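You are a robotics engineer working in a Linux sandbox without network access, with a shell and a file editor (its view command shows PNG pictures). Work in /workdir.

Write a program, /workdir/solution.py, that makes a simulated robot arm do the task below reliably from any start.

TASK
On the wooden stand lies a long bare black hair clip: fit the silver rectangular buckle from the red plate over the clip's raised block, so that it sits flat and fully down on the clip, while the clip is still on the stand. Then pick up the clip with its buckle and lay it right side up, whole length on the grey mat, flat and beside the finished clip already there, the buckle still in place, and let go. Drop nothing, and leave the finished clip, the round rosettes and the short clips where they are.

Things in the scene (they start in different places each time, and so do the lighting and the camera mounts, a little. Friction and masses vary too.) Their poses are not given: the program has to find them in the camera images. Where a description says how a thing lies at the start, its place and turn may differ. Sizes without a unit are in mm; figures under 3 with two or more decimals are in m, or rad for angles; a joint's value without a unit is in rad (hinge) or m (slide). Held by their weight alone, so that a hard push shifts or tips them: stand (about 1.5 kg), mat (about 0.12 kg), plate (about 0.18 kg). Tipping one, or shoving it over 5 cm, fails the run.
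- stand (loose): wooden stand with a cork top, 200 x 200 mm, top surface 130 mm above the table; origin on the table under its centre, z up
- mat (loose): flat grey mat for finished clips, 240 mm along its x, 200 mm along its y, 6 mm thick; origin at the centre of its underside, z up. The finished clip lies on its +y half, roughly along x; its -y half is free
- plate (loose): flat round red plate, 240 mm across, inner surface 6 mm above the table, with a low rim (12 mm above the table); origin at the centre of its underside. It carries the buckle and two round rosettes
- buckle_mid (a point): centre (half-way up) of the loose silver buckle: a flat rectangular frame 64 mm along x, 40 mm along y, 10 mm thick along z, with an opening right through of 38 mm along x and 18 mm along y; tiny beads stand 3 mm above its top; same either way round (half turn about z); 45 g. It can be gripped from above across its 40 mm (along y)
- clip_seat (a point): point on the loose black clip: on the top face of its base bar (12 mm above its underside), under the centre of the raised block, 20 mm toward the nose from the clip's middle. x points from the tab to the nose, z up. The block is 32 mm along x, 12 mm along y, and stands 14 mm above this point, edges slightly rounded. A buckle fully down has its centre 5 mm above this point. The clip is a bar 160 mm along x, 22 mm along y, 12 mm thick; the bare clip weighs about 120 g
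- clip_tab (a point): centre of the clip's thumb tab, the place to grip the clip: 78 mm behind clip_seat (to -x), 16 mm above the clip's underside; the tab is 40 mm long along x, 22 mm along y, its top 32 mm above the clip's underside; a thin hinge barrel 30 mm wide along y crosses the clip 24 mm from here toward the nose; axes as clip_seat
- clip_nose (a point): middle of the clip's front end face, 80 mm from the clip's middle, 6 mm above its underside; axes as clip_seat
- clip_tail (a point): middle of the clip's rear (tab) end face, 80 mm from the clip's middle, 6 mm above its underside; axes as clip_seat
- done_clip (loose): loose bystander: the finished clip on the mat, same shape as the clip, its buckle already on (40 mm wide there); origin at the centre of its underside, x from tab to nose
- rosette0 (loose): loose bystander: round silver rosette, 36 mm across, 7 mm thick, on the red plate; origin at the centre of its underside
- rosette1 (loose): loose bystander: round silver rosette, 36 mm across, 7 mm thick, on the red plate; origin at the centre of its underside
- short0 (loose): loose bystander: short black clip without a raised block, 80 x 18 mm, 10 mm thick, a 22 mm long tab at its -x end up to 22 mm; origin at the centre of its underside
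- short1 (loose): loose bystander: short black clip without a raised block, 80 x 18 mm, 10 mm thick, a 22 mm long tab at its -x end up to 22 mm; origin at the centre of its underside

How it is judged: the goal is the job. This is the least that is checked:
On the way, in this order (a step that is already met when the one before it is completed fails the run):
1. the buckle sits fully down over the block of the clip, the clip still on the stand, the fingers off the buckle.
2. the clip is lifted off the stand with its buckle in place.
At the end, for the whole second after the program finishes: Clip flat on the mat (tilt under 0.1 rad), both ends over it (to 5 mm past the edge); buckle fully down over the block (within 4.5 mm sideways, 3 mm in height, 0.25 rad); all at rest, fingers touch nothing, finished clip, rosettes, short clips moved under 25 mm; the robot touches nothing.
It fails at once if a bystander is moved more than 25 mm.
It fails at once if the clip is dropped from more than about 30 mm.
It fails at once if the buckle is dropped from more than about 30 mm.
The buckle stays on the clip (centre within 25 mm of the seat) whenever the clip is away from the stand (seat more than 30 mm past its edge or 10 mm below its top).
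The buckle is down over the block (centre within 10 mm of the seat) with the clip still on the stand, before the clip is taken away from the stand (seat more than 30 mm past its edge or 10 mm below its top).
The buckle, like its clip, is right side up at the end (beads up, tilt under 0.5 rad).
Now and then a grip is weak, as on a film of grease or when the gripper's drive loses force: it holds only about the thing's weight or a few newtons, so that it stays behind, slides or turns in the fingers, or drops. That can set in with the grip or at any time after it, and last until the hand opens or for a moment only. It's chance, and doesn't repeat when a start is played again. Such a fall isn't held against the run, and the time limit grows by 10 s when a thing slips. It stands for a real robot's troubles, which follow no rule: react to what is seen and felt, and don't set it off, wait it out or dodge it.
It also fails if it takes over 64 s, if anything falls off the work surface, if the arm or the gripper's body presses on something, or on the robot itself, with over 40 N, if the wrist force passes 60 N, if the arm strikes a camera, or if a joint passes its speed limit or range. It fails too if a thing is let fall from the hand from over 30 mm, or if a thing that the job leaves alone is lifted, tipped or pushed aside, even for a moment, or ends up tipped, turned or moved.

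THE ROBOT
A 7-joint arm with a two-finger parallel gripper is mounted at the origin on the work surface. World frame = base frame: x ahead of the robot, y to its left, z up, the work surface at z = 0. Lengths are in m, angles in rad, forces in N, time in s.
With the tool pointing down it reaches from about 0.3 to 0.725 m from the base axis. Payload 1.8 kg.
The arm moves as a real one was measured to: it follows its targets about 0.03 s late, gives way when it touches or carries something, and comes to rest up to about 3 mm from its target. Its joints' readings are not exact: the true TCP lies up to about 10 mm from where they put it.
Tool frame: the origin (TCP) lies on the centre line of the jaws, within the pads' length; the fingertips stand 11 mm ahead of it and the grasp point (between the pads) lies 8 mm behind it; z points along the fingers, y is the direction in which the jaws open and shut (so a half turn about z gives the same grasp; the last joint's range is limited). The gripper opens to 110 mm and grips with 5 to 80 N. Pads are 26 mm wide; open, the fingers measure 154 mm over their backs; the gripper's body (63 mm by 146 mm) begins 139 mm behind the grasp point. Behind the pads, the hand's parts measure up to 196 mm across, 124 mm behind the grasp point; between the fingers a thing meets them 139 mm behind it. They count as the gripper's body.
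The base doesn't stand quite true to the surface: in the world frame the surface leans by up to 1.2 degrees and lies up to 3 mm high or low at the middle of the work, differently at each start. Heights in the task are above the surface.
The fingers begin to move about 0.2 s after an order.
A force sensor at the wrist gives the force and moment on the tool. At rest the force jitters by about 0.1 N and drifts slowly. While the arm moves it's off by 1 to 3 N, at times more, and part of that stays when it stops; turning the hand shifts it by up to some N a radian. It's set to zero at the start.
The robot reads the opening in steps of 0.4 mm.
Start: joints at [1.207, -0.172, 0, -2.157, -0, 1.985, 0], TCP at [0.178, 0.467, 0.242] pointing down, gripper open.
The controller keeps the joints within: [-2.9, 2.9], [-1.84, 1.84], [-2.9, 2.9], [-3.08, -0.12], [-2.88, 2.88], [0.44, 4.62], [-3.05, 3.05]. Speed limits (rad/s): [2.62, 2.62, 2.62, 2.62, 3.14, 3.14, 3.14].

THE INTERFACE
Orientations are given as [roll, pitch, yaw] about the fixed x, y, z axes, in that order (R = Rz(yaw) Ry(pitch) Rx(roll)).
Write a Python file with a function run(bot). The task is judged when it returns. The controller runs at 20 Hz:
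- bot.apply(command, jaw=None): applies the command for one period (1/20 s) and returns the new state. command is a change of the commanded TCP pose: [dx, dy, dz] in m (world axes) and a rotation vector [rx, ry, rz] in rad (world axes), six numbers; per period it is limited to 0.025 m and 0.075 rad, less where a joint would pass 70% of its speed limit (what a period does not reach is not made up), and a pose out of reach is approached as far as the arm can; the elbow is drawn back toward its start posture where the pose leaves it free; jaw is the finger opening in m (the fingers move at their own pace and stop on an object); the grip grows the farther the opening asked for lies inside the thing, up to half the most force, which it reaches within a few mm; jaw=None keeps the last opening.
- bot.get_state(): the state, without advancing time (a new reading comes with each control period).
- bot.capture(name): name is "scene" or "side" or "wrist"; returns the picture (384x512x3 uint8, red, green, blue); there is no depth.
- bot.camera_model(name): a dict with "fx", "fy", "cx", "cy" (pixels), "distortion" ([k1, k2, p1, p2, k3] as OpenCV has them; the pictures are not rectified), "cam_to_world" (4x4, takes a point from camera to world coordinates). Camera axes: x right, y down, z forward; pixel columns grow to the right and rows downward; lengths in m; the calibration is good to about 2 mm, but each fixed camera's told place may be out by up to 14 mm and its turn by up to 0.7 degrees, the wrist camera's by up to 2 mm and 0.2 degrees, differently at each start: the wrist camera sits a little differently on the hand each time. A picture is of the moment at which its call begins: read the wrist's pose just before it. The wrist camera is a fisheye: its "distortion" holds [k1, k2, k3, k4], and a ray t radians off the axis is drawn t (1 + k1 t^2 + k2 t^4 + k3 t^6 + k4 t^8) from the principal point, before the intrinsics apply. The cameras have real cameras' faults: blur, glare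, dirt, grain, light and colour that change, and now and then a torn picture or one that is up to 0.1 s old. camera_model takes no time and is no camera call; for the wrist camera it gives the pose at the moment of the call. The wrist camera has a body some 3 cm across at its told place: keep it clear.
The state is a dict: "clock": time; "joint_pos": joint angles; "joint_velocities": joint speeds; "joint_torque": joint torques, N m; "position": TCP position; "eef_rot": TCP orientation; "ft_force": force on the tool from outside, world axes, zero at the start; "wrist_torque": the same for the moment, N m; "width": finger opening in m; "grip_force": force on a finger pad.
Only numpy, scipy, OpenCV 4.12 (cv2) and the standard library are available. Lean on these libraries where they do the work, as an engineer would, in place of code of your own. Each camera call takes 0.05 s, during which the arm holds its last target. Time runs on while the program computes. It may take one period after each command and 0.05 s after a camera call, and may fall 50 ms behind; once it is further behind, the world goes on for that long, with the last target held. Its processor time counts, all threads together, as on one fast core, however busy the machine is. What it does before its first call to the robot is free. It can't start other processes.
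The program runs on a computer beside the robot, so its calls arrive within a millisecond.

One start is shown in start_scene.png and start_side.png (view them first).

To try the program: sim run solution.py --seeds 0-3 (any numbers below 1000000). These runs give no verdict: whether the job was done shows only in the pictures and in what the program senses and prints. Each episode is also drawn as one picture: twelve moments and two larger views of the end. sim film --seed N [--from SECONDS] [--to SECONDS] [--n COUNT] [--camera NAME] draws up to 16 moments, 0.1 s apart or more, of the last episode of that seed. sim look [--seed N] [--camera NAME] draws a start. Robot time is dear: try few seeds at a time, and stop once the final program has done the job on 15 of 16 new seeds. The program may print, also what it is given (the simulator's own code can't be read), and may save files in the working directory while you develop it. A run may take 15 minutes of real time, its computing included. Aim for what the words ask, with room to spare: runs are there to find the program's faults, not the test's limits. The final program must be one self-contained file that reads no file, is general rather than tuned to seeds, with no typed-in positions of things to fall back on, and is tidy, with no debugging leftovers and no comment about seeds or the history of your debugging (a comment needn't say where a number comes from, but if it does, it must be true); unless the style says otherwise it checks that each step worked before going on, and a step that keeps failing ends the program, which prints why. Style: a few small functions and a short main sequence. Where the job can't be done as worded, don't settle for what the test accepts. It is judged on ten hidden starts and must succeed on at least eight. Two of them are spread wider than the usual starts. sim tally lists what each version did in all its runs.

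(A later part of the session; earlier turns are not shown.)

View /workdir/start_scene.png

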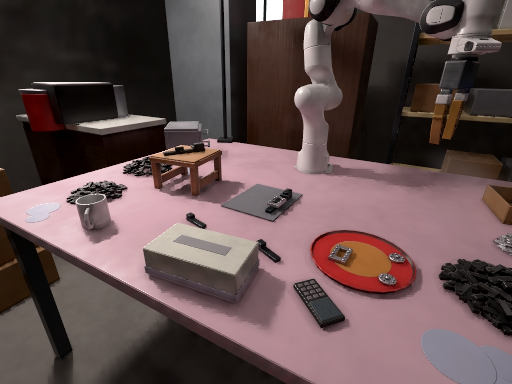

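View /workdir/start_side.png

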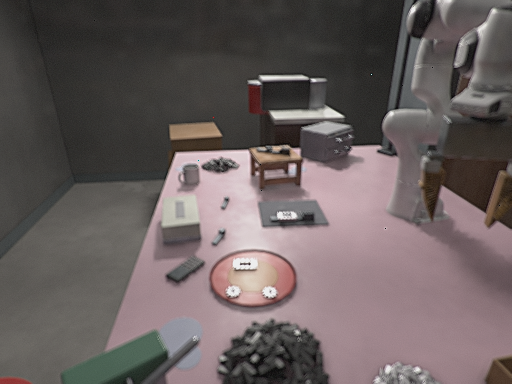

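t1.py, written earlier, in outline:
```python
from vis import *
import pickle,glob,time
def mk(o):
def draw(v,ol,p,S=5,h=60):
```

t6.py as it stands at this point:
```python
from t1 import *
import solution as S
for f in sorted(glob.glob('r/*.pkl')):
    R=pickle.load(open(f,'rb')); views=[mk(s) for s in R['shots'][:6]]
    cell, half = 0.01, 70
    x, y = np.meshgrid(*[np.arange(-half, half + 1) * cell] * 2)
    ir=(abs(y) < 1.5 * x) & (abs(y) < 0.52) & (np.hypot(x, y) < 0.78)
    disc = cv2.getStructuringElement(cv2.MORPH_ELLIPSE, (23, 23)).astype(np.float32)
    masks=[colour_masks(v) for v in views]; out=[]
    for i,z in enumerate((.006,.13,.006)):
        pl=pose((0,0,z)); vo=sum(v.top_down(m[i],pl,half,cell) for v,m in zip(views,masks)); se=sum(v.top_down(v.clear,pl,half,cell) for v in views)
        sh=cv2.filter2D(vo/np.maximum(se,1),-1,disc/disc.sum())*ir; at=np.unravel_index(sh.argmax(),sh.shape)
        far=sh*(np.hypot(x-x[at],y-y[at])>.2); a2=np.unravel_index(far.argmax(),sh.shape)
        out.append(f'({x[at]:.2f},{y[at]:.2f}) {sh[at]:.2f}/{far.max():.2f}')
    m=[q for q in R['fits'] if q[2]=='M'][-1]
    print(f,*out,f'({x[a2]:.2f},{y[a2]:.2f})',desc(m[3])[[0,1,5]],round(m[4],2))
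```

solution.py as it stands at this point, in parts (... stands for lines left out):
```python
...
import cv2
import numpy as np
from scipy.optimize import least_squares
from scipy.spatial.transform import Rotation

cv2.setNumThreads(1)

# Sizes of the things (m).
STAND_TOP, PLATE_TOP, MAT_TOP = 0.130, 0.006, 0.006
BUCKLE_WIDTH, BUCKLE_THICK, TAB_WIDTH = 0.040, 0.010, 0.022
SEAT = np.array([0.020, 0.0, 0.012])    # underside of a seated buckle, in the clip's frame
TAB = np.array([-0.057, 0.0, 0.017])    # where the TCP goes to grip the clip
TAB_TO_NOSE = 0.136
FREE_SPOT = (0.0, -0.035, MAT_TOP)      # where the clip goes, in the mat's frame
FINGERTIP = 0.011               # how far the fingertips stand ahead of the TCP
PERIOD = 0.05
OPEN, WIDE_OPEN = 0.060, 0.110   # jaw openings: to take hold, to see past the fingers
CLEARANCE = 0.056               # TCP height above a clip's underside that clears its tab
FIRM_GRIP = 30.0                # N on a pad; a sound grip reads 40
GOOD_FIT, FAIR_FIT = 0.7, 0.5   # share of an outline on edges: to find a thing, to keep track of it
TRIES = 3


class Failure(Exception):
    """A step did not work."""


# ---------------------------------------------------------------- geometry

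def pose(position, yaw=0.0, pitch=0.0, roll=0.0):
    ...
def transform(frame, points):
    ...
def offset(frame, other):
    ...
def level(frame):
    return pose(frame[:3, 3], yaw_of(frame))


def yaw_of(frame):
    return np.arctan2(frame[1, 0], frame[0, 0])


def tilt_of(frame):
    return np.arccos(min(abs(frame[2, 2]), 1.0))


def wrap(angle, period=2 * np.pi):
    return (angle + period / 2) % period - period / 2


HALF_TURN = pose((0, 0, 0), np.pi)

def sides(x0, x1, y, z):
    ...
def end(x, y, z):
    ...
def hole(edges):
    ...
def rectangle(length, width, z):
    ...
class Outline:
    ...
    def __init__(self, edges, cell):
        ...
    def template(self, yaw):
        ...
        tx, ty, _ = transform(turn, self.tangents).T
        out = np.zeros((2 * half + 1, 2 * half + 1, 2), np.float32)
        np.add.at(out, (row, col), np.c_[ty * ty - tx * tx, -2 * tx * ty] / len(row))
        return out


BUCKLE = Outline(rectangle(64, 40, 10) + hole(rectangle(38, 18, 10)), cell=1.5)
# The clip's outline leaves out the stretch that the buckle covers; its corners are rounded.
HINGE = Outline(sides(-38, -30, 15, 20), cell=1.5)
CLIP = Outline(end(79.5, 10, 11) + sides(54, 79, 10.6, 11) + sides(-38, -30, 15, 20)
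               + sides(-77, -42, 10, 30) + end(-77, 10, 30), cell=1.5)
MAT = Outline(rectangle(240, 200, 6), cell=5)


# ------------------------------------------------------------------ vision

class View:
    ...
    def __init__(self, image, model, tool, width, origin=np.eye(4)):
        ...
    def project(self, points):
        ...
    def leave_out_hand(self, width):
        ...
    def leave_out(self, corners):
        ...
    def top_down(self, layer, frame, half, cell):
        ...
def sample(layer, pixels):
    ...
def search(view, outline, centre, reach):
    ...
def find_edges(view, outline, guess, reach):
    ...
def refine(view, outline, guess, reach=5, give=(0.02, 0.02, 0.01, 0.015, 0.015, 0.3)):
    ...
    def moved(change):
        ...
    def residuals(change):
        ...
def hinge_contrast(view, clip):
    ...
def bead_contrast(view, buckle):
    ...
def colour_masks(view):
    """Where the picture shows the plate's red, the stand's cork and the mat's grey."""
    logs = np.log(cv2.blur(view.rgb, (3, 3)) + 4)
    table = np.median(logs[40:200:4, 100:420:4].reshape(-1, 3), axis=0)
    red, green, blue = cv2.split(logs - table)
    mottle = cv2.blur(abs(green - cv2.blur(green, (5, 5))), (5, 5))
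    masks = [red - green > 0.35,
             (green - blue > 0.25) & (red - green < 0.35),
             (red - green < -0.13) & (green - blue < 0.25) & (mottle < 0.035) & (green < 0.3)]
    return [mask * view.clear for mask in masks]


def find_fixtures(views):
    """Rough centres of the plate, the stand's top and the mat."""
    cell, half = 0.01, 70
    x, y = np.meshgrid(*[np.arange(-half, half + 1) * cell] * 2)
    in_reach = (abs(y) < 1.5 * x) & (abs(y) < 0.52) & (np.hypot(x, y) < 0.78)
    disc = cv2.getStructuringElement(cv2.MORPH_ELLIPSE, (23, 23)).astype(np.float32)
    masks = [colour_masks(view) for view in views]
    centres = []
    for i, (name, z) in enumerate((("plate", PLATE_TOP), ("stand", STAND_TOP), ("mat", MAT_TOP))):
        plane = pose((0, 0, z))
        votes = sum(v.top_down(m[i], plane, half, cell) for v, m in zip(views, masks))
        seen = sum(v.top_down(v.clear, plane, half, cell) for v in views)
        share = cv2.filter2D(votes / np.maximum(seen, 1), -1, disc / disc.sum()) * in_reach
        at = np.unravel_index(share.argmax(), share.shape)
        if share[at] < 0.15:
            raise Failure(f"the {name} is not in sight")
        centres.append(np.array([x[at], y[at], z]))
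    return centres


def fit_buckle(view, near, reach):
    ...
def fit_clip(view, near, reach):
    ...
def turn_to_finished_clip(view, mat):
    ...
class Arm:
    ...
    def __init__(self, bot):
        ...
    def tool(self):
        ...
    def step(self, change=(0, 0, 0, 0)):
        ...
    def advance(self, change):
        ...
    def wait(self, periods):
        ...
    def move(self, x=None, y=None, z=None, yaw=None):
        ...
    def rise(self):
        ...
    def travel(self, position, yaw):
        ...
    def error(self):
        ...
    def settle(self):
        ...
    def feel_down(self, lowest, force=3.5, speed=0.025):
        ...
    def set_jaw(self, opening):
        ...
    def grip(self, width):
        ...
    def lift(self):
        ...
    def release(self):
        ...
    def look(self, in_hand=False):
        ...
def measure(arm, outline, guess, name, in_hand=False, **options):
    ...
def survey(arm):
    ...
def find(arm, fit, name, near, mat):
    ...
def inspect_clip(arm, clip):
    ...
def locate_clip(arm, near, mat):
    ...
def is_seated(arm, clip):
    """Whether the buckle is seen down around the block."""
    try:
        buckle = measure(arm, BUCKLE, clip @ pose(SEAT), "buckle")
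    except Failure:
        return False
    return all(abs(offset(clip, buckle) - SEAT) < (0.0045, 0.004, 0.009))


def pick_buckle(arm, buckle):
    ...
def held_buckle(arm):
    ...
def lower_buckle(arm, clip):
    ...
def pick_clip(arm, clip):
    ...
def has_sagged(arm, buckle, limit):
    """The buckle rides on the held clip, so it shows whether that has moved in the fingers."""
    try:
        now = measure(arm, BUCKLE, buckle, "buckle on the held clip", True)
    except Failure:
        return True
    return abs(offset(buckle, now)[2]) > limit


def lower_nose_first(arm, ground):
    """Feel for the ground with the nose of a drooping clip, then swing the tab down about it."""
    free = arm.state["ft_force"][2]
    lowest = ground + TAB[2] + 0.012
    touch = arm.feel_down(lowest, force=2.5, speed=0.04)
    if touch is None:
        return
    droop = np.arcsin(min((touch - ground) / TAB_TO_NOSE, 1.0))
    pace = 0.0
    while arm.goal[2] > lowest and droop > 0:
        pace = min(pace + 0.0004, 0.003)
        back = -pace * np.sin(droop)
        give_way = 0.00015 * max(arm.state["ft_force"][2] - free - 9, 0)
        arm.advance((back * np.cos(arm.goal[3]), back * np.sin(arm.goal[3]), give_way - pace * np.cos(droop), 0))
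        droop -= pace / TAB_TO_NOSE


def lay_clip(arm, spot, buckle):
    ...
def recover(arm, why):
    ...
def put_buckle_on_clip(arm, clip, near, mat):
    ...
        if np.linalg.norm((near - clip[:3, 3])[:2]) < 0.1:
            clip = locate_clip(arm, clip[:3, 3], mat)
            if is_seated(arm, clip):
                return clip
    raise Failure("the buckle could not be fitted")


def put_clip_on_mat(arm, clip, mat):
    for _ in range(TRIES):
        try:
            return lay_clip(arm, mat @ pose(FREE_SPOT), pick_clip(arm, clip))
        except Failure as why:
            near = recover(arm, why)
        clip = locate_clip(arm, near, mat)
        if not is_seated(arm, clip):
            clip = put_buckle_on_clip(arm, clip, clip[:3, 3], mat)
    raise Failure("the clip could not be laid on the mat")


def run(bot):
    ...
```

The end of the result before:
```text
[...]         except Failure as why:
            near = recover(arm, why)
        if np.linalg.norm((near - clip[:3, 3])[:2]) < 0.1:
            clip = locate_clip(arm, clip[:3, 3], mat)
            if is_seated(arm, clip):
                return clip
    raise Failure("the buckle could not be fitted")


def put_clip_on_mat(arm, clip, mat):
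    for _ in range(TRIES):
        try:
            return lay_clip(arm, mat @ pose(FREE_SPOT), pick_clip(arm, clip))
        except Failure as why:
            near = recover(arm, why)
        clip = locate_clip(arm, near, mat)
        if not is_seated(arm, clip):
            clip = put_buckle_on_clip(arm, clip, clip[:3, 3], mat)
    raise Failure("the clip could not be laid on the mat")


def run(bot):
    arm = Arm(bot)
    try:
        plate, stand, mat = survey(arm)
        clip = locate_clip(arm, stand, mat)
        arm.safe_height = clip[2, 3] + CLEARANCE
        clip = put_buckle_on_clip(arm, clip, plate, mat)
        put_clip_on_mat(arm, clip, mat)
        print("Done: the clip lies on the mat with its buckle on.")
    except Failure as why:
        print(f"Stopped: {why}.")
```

```bash
cd /workdir; cat > t7.py <<'E'
from t1 import *
rows=[]
for f,ks in (('21864134',(0,2)),('22022736',(0,2)),('22012994',(2,4)),('21992674',(2,4))):
    R=pickle.load(open(f'r/{f}.pkl','rb')); row=[]
    for k in ks:
        v=mk(R['shots'][k]); row+=[255*(v.rgb[:290,:,::-1]/255)**.7,np.dstack(colour_masks(v))[:290]*255]
    rows.append(np.hstack(row))
cv2.imwrite('d/m.png',np.vstack(rows).astype(np.uint8))
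E
python3 t7.py
```

View /workdir/d/m.png

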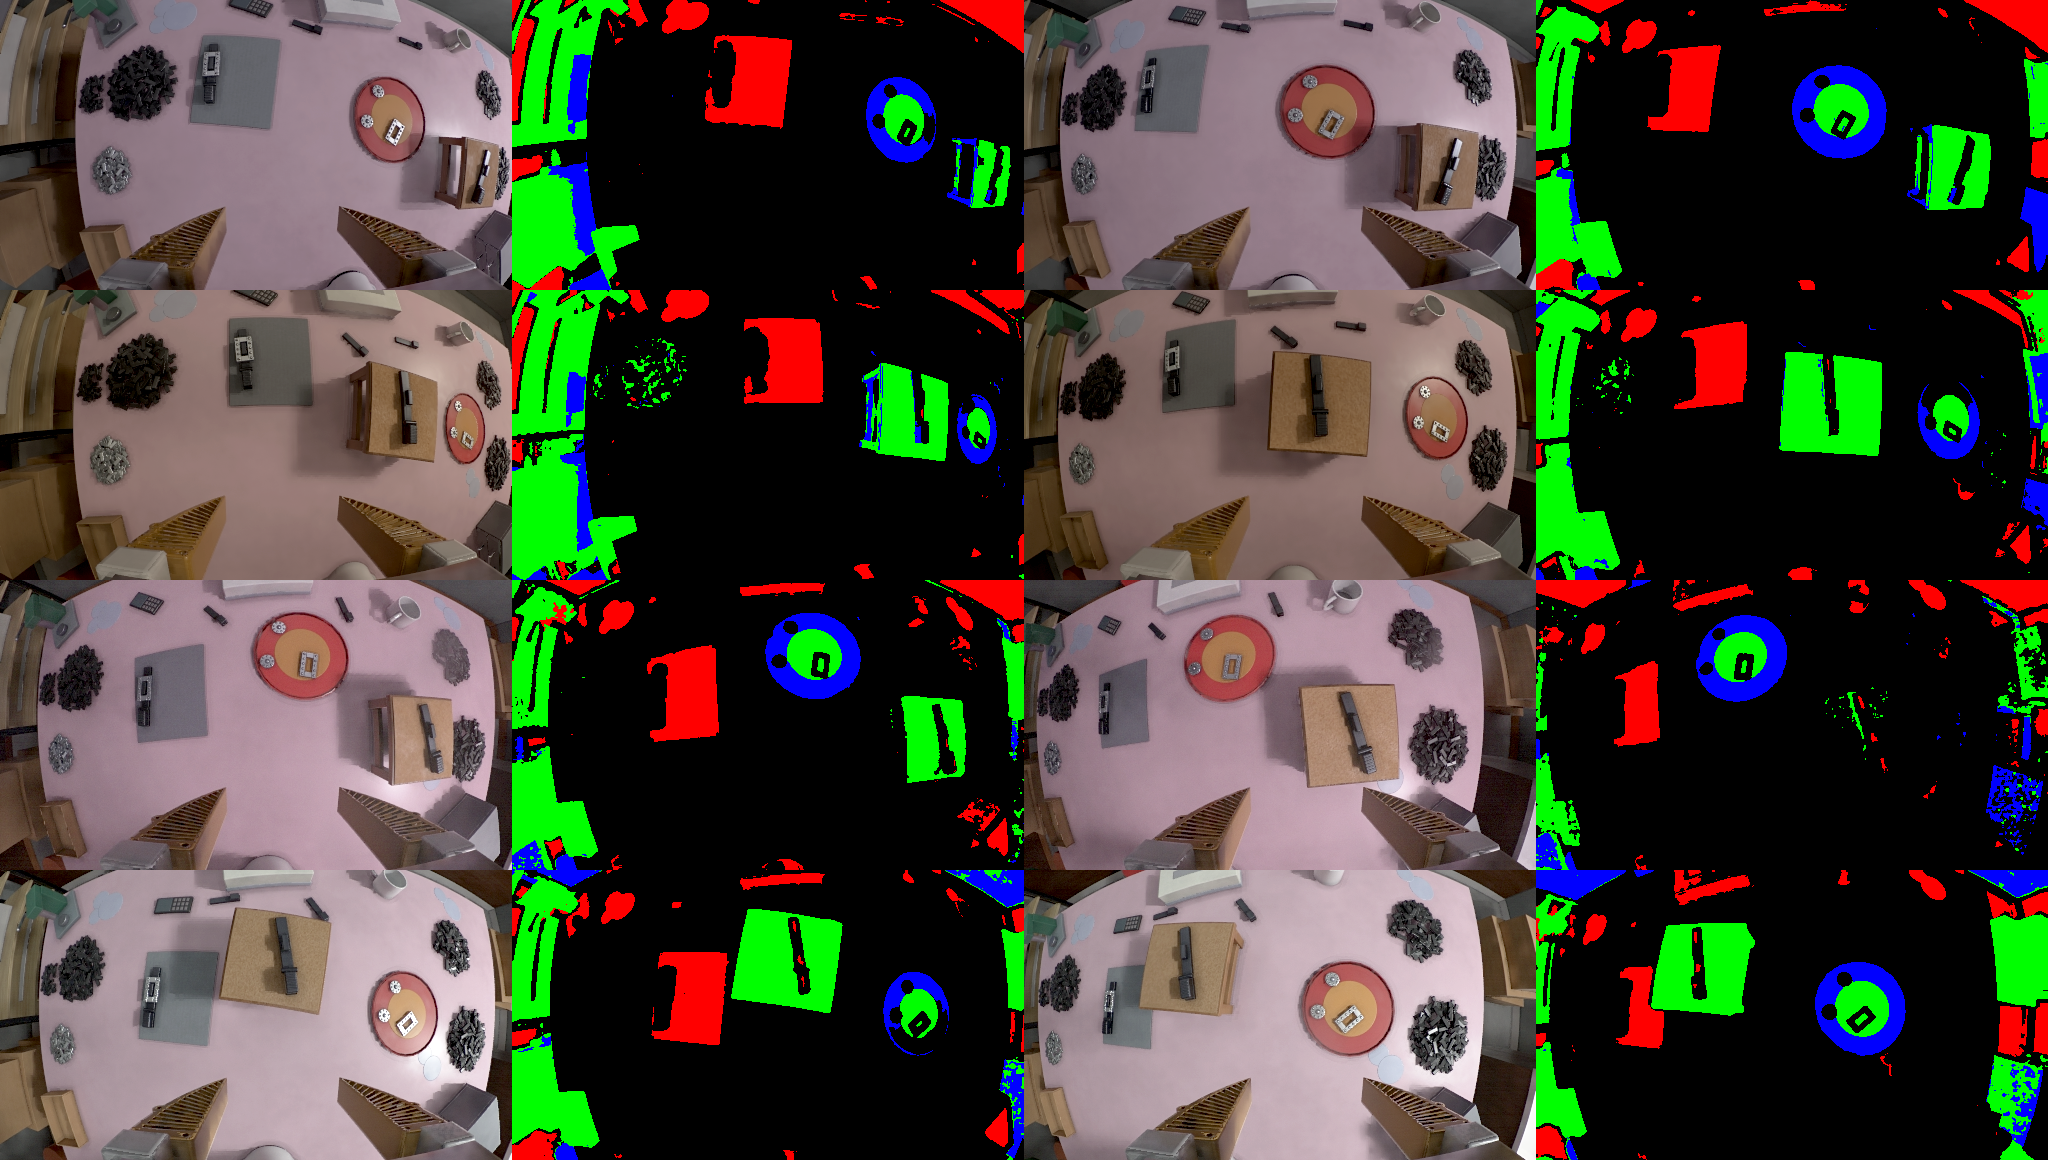

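```bash
cd /workdir; python3 - <<'E'
s=open('vis.py').read()
s=s.replace('''    masks = [red - green > 0.35,
             (green - blue > 0.25) & (red - green < 0.35),
             (red - green < -0.13) & (green - blue < 0.25) & (mottle < 0.035) & (green < 0.3)]
''','''    redder, yellower = red - green, green - blue       # both against the table's own colour
    masks = [(redder > 0.25) & (yellower < 0.2),
             (yellower > 0.13) & (redder > -0.1) & (redder < 0.45),
             (redder < -0.11) & (yellower < 0.25) & (mottle < 0.035) & (green < 0.3)]
''')
s=s.replace("cell, half = 0.01, 70","cell, half = 0.01, 90")
s=s.replace('''def tilt_of(frame):
    return np.arccos(min(abs(frame[2, 2]), 1.0))


''','')
a=s.index("# Sizes of the things"); b=s.index("class Failure")
s=s[:a]+'''# The things (m).
STAND_TOP, PLATE_TOP, MAT_TOP = 0.130, 0.006, 0.006
BUCKLE_WIDTH, TAB_WIDTH, TAB_TO_NOSE = 0.040, 0.022, 0.136
SEAT = np.array([0.020, 0.0, 0.012])    # underside of a seated buckle, in the clip's frame
TAB = np.array([-0.057, 0.0, 0.017])    # where the TCP goes to grip the clip
FREE_SPOT = (0.0, -0.035, MAT_TOP)      # where the clip goes, in the mat's frame

# The robot.
PERIOD = 0.05
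FINGERTIP = 0.011                       # how far the fingertips stand ahead of the TCP
OPEN, WIDE_OPEN = 0.060, 0.110          # jaw openings: to take hold, to see past the fingers
CLEARANCE = 0.056                       # TCP height above a clip's underside that clears its tab
FIRM_GRIP = 30.0                        # N on a pad; a sound grip reads 40

GOOD_FIT, FAIR_FIT = 0.7, 0.5           # share of an outline on edges: to find a thing, to follow it
TRIES = 3


'''+s[b:]
s=s.replace('''# The clip's outline leaves out the stretch that the buckle covers; its corners are rounded.
HINGE = Outline(sides(-38, -30, 15, 20), cell=1.5)
''','''HINGE = Outline(sides(-38, -30, 15, 20), cell=1.5)
# Nose, hinge and tab, as their rounded edges appear; the stretch under the buckle is left out.
''')
open('vis.py','w').write(s)
s=open('act.py').read()
s=s.replace('''        back = -pace * np.sin(droop)
''','''        back = -pace * np.sin(droop) * np.array([np.cos(arm.goal[3]), np.sin(arm.goal[3])])
''').replace("arm.advance((back * np.cos(arm.goal[3]), back * np.sin(arm.goal[3]), give_way","arm.advance((*back, give_way")
s=s.replace('''def put_clip_on_mat(arm, clip, mat):
''','''def put_clip_on_mat(arm, clip, mat):
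    """Lay the clip on the mat's free half; after a mishap, find it and its buckle again."""
''')
s=s.replace('''    except Failure:
        pass
    arm.release()''','''    except Failure as again:
        print(f"{arm.state['clock']:.1f} s: {again}")
    arm.release()''')
open('act.py','w').write(s)
E
cat vis.py act.py | grep -v '#DBG' > solution.py; sed -i 's/0.01, 70/0.01, 90/' t6.py; python3 t6.py | sort -k2 -u; python3 t7.py
```

View /workdir/d/m.png

```text
r/21864866.pkl (0.44,-0.25) 0.53/0.08 (0.54,0.28) 0.82/0.21 (0.52,0.02) 0.76/0.17 (0.72,0.04) [520.9  48.9  -8.6] 0.95
r/21992674.pkl (0.47,-0.39) 0.38/0.06 (0.55,-0.01) 0.82/0.22 (0.48,0.22) 0.68/0.20 (0.77,0.00) [490.7 243.   -7. ] 0.99
r/22432085.pkl (0.49,0.02) 0.52/0.09 (0.52,0.29) 0.80/0.29 (0.46,-0.43) 0.67/0.17 (0.77,0.03) [ 449.8 -392.7    5.2] 0.99
r/22020560.pkl (0.49,0.02) 0.52/0.09 (0.52,0.29) 0.80/0.29 (0.46,-0.43) 0.67/0.17 (0.77,0.03) [ 449.9 -392.7    5.2] 1.0
r/22013411.pkl (0.50,-0.23) 0.51/0.16 (0.53,0.04) 0.81/0.27 (0.48,0.33) 0.77/0.21 (0.77,0.01) [490.9 356.6  -3.3] 0.99
r/22022736.pkl (0.50,-0.42) 0.46/0.07 (0.50,-0.05) 0.82/0.21 (0.63,0.22) 0.74/0.12 (0.37,-0.51) [631.4 247.4   1.2] 1.0
r/21622654.pkl (0.52,-0.09) 0.52/0.09 (0.40,-0.37) 0.78/0.21 (0.60,0.30) 0.73/0.13 (0.77,0.00) [605.1 334.3  -6.4] 1.0
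r/21864134.pkl (0.52,-0.09) 0.53/0.09 (0.40,-0.37) 0.78/0.22 (0.60,0.30) 0.73/0.13 (0.77,0.00) [605.1 334.3  -6.4] 1.0
r/21864156.pkl (0.52,0.25) 0.48/0.09 (0.49,-0.01) 0.84/0.26 (0.51,-0.32) 0.66/0.10 (0.71,-0.31) [ 507.  -309.9   -6.1] 1.0
r/21625988.pkl (0.53,0.35) 0.52/0.09 (0.53,-0.11) 0.78/0.22 (0.45,-0.38) 0.69/0.20 (0.77,0.01) [ 448.1 -378.4   -8.6] 0.98
r/21866103.pkl (0.54,-0.33) 0.52/0.10 (0.55,0.36) 0.83/0.23 (0.62,-0.01) 0.50/0.13 (0.35,-0.51) [615.6  15.2  -3.6] 0.96
r/21996601.pkl (0.55,0.04) 0.52/0.09 (0.42,0.37) 0.85/0.22 (0.51,-0.38) 0.60/0.18 (0.32,-0.45) [ 505.4 -370.2    5.2] 1.0
r/21983490.pkl (0.57,0.11) 0.51/0.08 (0.45,0.37) 0.78/0.23 (0.57,-0.31) 0.71/0.16 (0.77,0.02) [ 579.5 -289.    -7.3] 1.0
r/21986093.pkl (0.59,-0.09) 0.52/0.08 (0.48,0.36) 0.81/0.21 (0.48,-0.44) 0.72/0.25 (0.77,0.00) [ 481.7 -414.    -9.3] 0.99
r/22012994.pkl (0.62,-0.09) 0.53/0.08 (0.42,-0.37) 0.79/0.22 (0.52,0.23) 0.73/0.17 (0.77,-0.01) [525.5 262.1   3.1] 1.0
```

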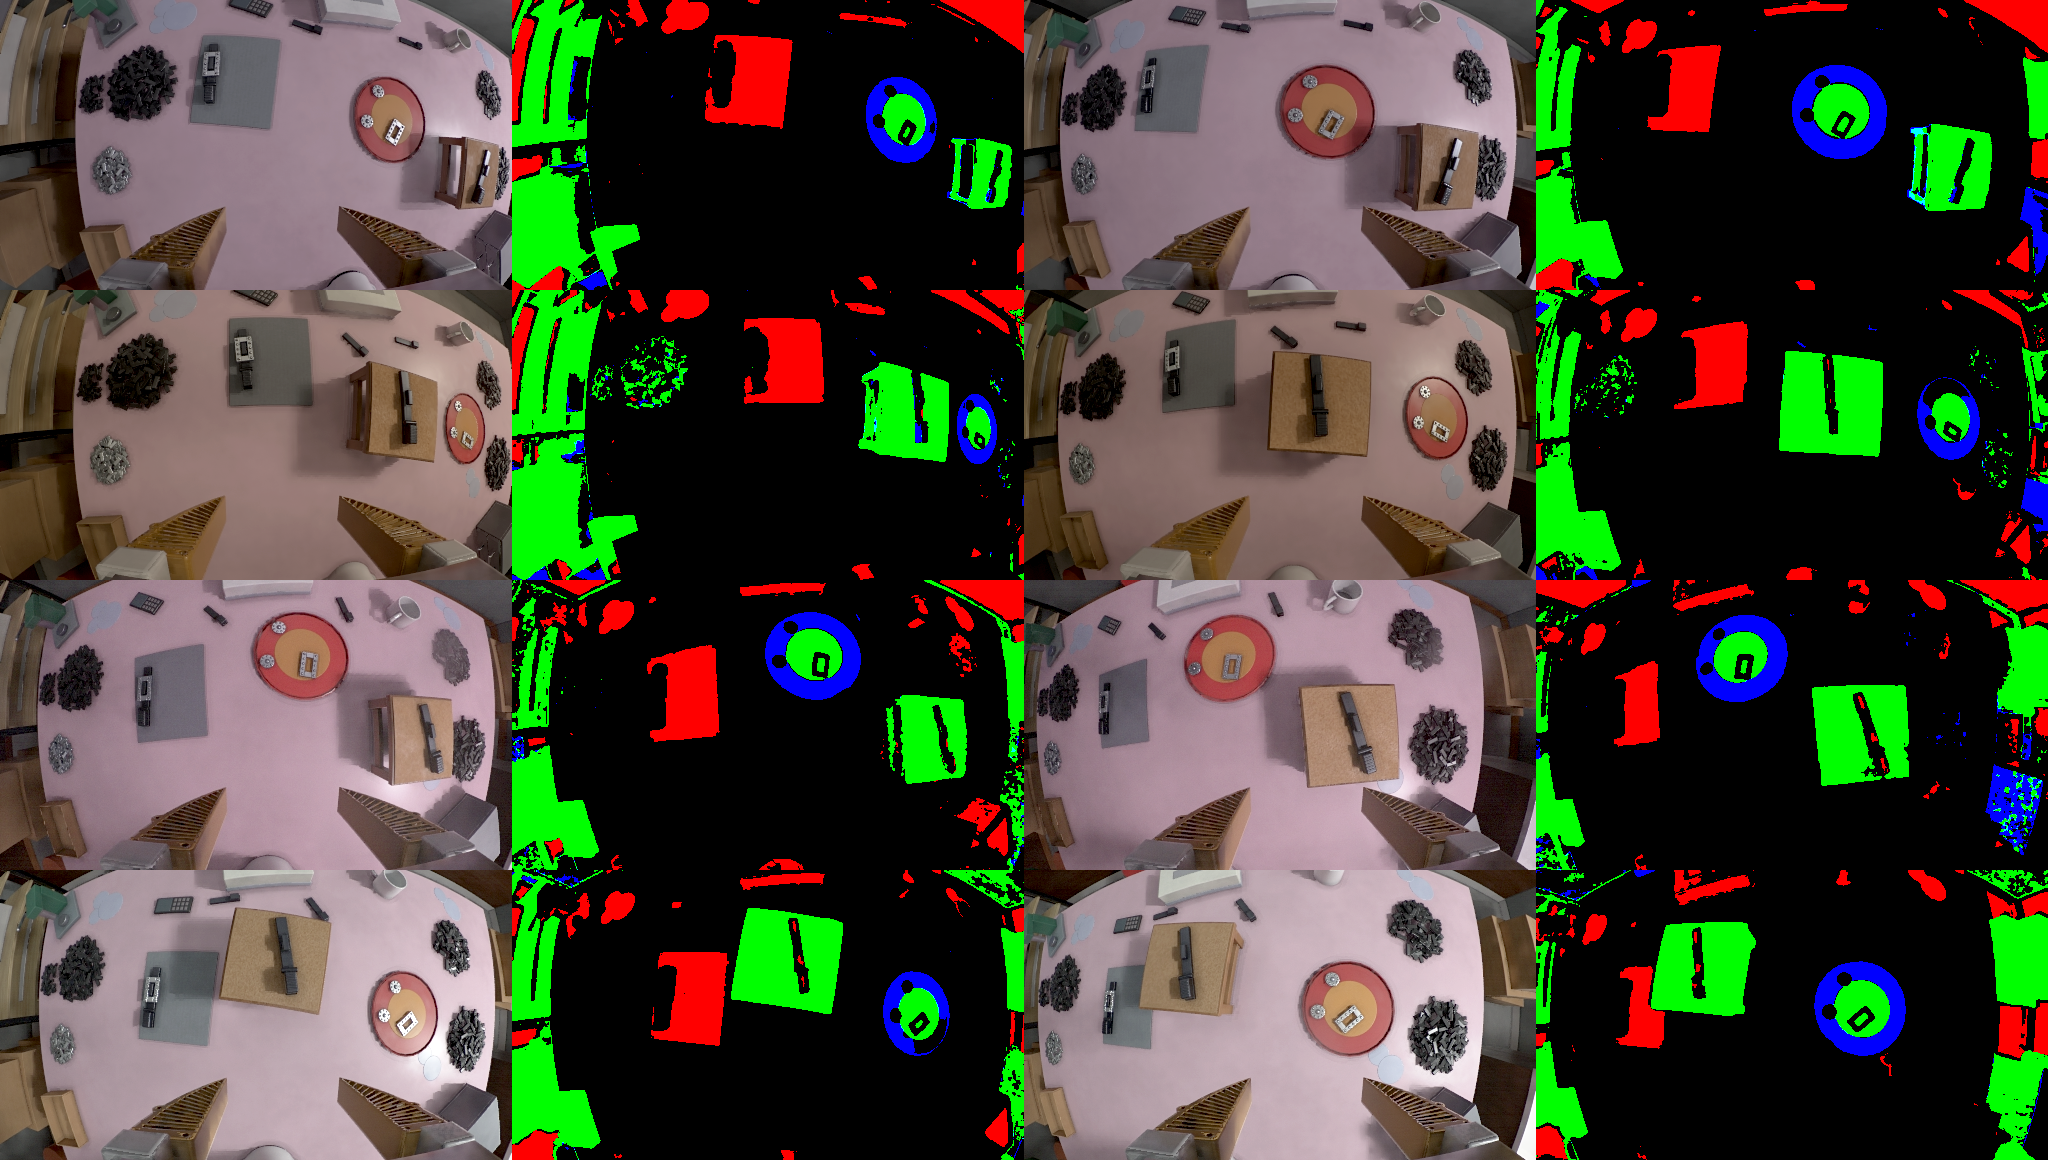

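```bash
cd /workdir; sim run solution.py --seeds 100-107
```

```text
seed 100: ran (33.36 s, 0.46 s of it while the program computed)
  peaks (forces smoothed over 0.04 s; joint_speed as a share of its limit): {'wrist_N': 5.14, 'joint_speed': 0.38}
  printed:
    Done: the clip lies on the mat with its buckle on.
seed 101: ran (31.32 s, 0.47 s of it while the program computed)
  peaks (forces smoothed over 0.04 s; joint_speed as a share of its limit): {'wrist_N': 7.69, 'joint_speed': 0.43}
  printed:
    Done: the clip lies on the mat with its buckle on.
seed 102: ran (32.3 s, 0.45 s of it while the program computed)
  peaks (forces smoothed over 0.04 s; joint_speed as a share of its limit): {'wrist_N': 7.03, 'joint_speed': 0.42}
  printed:
    Done: the clip lies on the mat with its buckle on.
seed 103: ran (41.78 s, 0.53 s of it while the program computed)
  peaks (forces smoothed over 0.04 s; joint_speed as a share of its limit): {'wrist_N': 8.66, 'joint_speed': 0.39}
  printed:
    14.8 s: the grip is weak
    Done: the clip lies on the mat with its buckle on.
seed 104: ran (42.08 s, 0.73 s of it while the program computed)
  peaks (forces smoothed over 0.04 s; joint_speed as a share of its limit): {'wrist_N': 8.2, 'joint_speed': 0.37}
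  printed:
    26.5 s: the clip has slipped in the fingers
    Done: the clip lies on the mat with its buckle on.
seed 105: ran (41.15 s, 0.5 s of it while the program computed)
  peaks (forces smoothed over 0.04 s; joint_speed as a share of its limit): {'wrist_N': 7.87, 'joint_speed': 0.39}
  printed:
    16.1 s: it slipped out of the fingers
    Done: the clip lies on the mat with its buckle on.
seed 106: ran (33.15 s, 0.45 s of it while the program computed)
  peaks (forces smoothed over 0.04 s; joint_speed as a share of its limit): {'wrist_N': 5.48, 'joint_speed': 0.35}
  printed:
    Done: the clip lies on the mat with its buckle on.
seed 107: ran (32.88 s, 0.43 s of it while the program computed)
  peaks (forces smoothed over 0.04 s; joint_speed as a share of its limit): {'wrist_N': 7.12, 'joint_speed': 0.35}
  printed:
    Done: the clip lies on the mat with its buckle on.
seed 100 drawn, picture: /workdir/pics/film_34_100.png
seed 101 drawn, picture: /workdir/pics/film_34_101.png
seed 102 drawn, picture: /workdir/pics/film_34_102.png
seed 103 drawn, picture: /workdir/pics/film_34_103.png
seed 104 drawn, picture: /workdir/pics/film_34_104.png
seed 105 drawn, picture: /workdir/pics/film_34_105.png
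seed 106 drawn, picture: /workdir/pics/film_34_106.png
seed 107 drawn, picture: /workdir/pics/film_34_107.png
8 run
```

```bash
cd /workdir; cat > ends.py <<'E'
import cv2,glob,sys,numpy as np
ims=[]
for s in range(int(sys.argv[1]),int(sys.argv[2])+1):
    im=cv2.imread(sorted(glob.glob(f'pics/film_*_{s}.png'))[-1])[675:,:600]
    im=cv2.resize((255*(im[30:300,170:440]/255)**.7).astype(np.uint8),None,fx=1.8,fy=1.8,interpolation=cv2.INTER_CUBIC); cv2.putText(im,str(s),(5,22),0,.8,(0,255,255),2); ims.append(im)
cv2.imwrite('d/m.png',np.vstack([np.hstack(ims[i:i+4]) for i in range(0,len(ims),4)]))
E
python3 ends.py 100 107; sim tally | tail -2
```

View /workdir/d/m.png

```text
version 12, dev_b.py: 1 runs, on seeds 16; peak wrist force 7 N, highest fall 9 mm, largest shift of a thing to be left alone 0 mm
version 13, solution.py as it stands: 8 runs, on seeds 100-107; peak wrist force 9 N, highest fall 128 mm, largest shift of a thing to be left alone 1 mm
```

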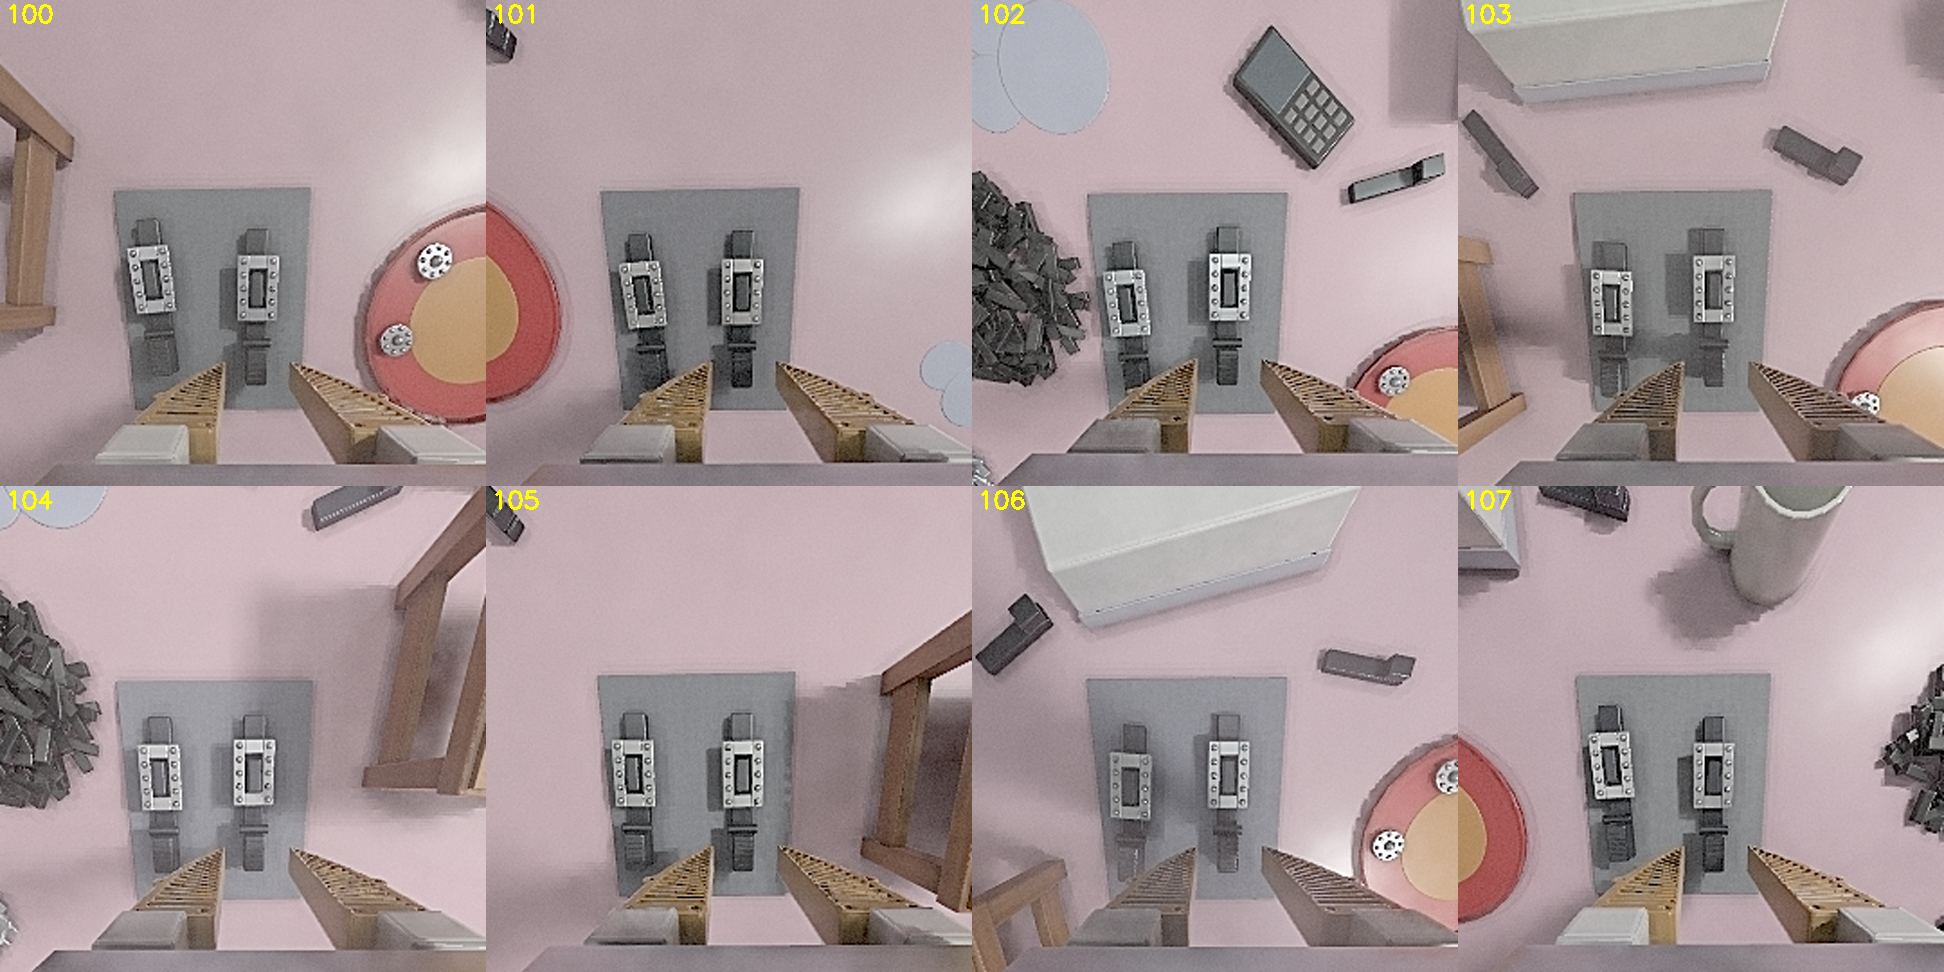

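```bash
cd /workdir; sim film --seed 105 --from 15.0 --to 16.5 --n 12 --camera wrist; sim run solution.py --seeds 108-115 | grep -v drawn; python3 ends.py 108 115; sim tally | tail -1; ls -t pics/part* | head -1
```

View /workdir/d/m.png

```text
picture: /workdir/pics/part_3_105.png
seed 108: ran (33.12 s, 0.47 s of it while the program computed)
  peaks (forces smoothed over 0.04 s; joint_speed as a share of its limit): {'wrist_N': 5.99, 'joint_speed': 0.39}
  printed:
    Done: the clip lies on the mat with its buckle on.
seed 109: ran (36.43 s, 0.43 s of it while the program computed)
  peaks (forces smoothed over 0.04 s; joint_speed as a share of its limit): {'wrist_N': 7.11, 'joint_speed': 0.41}
  printed:
    Done: the clip lies on the mat with its buckle on.
seed 110: ran (36.33 s, 0.43 s of it while the program computed)
  peaks (forces smoothed over 0.04 s; joint_speed as a share of its limit): {'wrist_N': 9.25, 'joint_speed': 0.43}
  printed:
    Done: the clip lies on the mat with its buckle on.
seed 111: ran (31.83 s, 0.48 s of it while the program computed)
  peaks (forces smoothed over 0.04 s; joint_speed as a share of its limit): {'wrist_N': 6.91, 'joint_speed': 0.38}
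  printed:
    Done: the clip lies on the mat with its buckle on.
seed 112: ran (30.42 s, 0.47 s of it while the program computed)
  peaks (forces smoothed over 0.04 s; joint_speed as a share of its limit): {'wrist_N': 7.21, 'joint_speed': 0.36}
  printed:
    Done: the clip lies on the mat with its buckle on.
seed 113: ran (33.53 s, 0.43 s of it while the program computed)
  peaks (forces smoothed over 0.04 s; joint_speed as a share of its limit): {'wrist_N': 6.46, 'joint_speed': 0.44}
  printed:
    Done: the clip lies on the mat with its buckle on.
seed 114: ran (32.62 s, 0.47 s of it while the program computed)
  peaks (forces smoothed over 0.04 s; joint_speed as a share of its limit): {'wrist_N': 7.38, 'joint_speed': 0.42}
  printed:
    Done: the clip lies on the mat with its buckle on.
seed 115: ran (35.61 s, 0.46 s of it while the program computed)
  peaks (forces smoothed over 0.04 s; joint_speed as a share of its limit): {'wrist_N': 4.42, 'joint_speed': 0.42}
  printed:
    Done: the clip lies on the mat with its buckle on.
8 run
version 13, solution.py as it stands: 16 runs, on seeds 100-115; peak wrist force 9 N, highest fall 128 mm, largest shift of a thing to be left alone 1 mm
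pics/part_3_105.png
```

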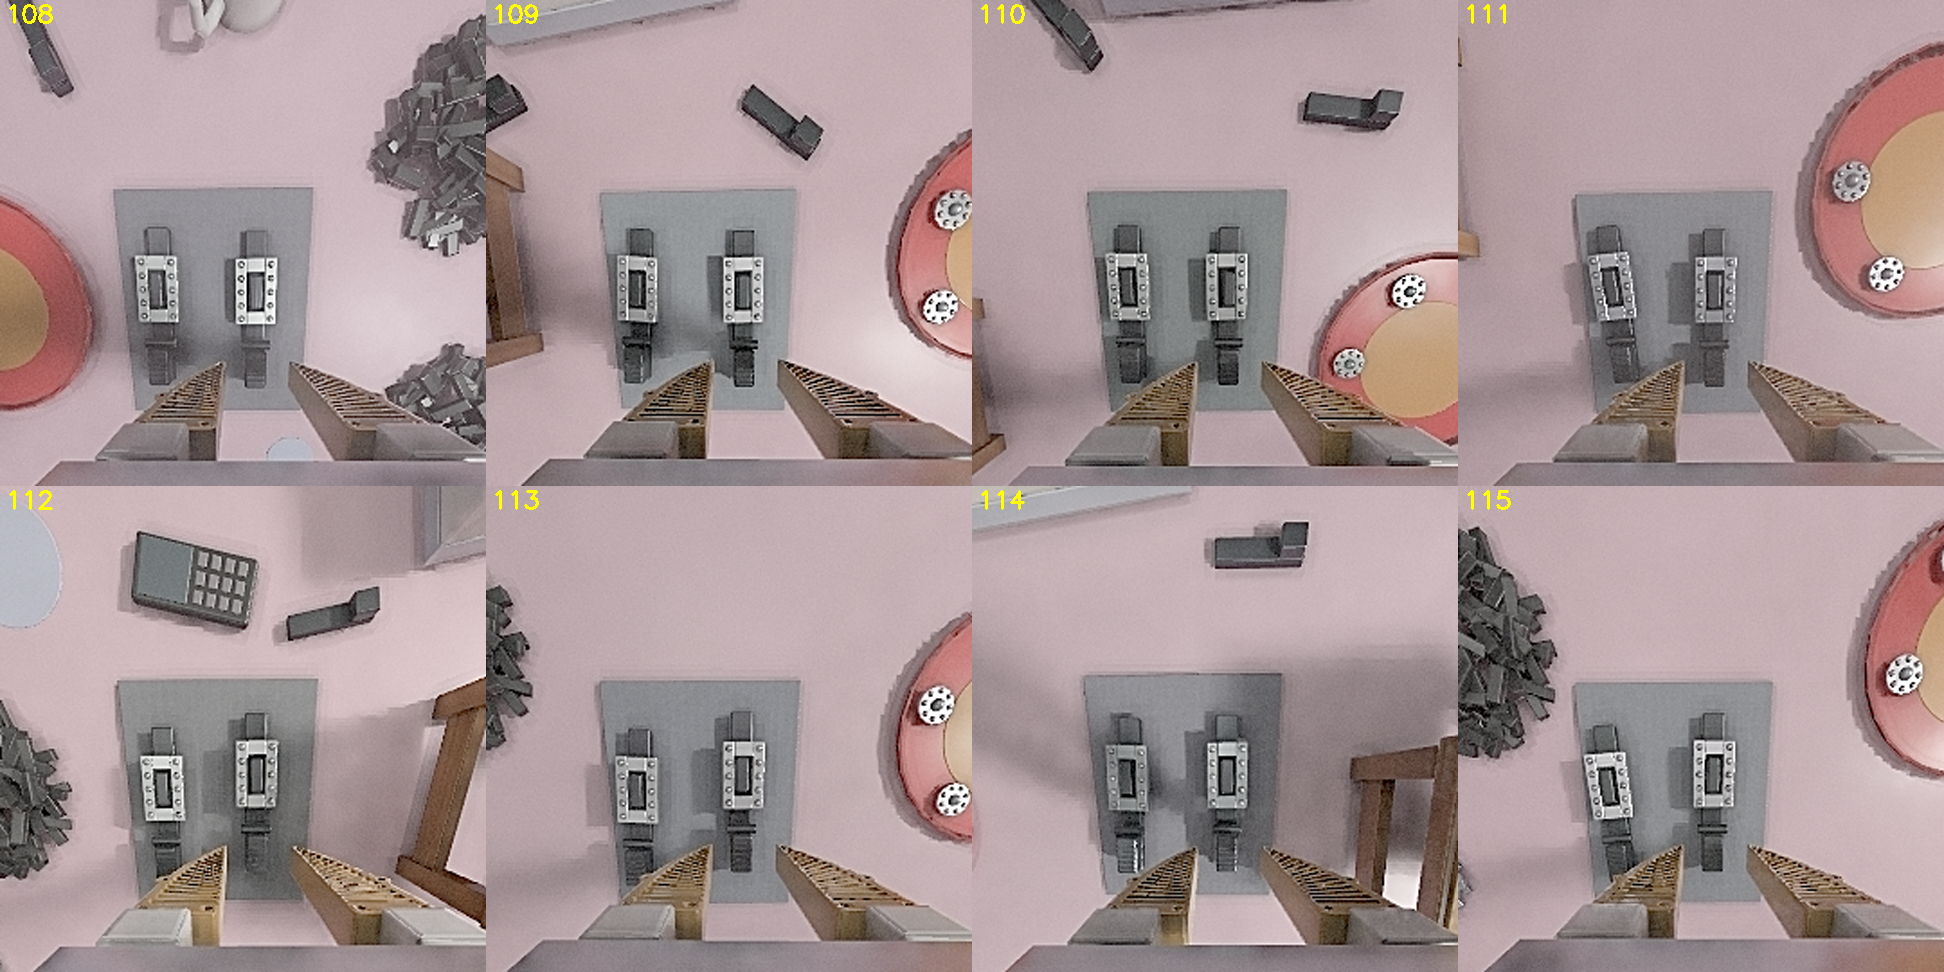

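View /workdir/pics/part_3_105.png

```bash
cd /workdir; grep -nE "DBG|seed|open\(|pickle" solution.py; wc -l solution.py; awk 'length>115' solution.py; sim tally | tail -1
```

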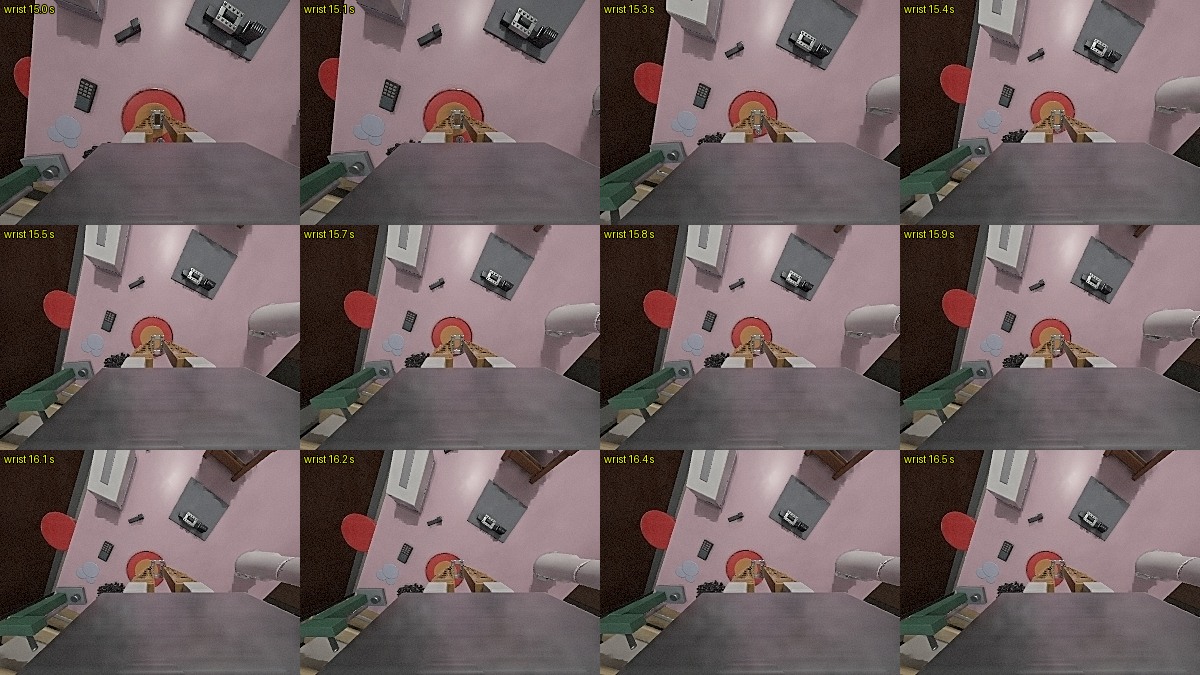

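```text
658 solution.py
version 13, solution.py as it stands: 16 runs, on seeds 100-115; peak wrist force 9 N, highest fall 128 mm, largest shift of a thing to be left alone 1 mm
```

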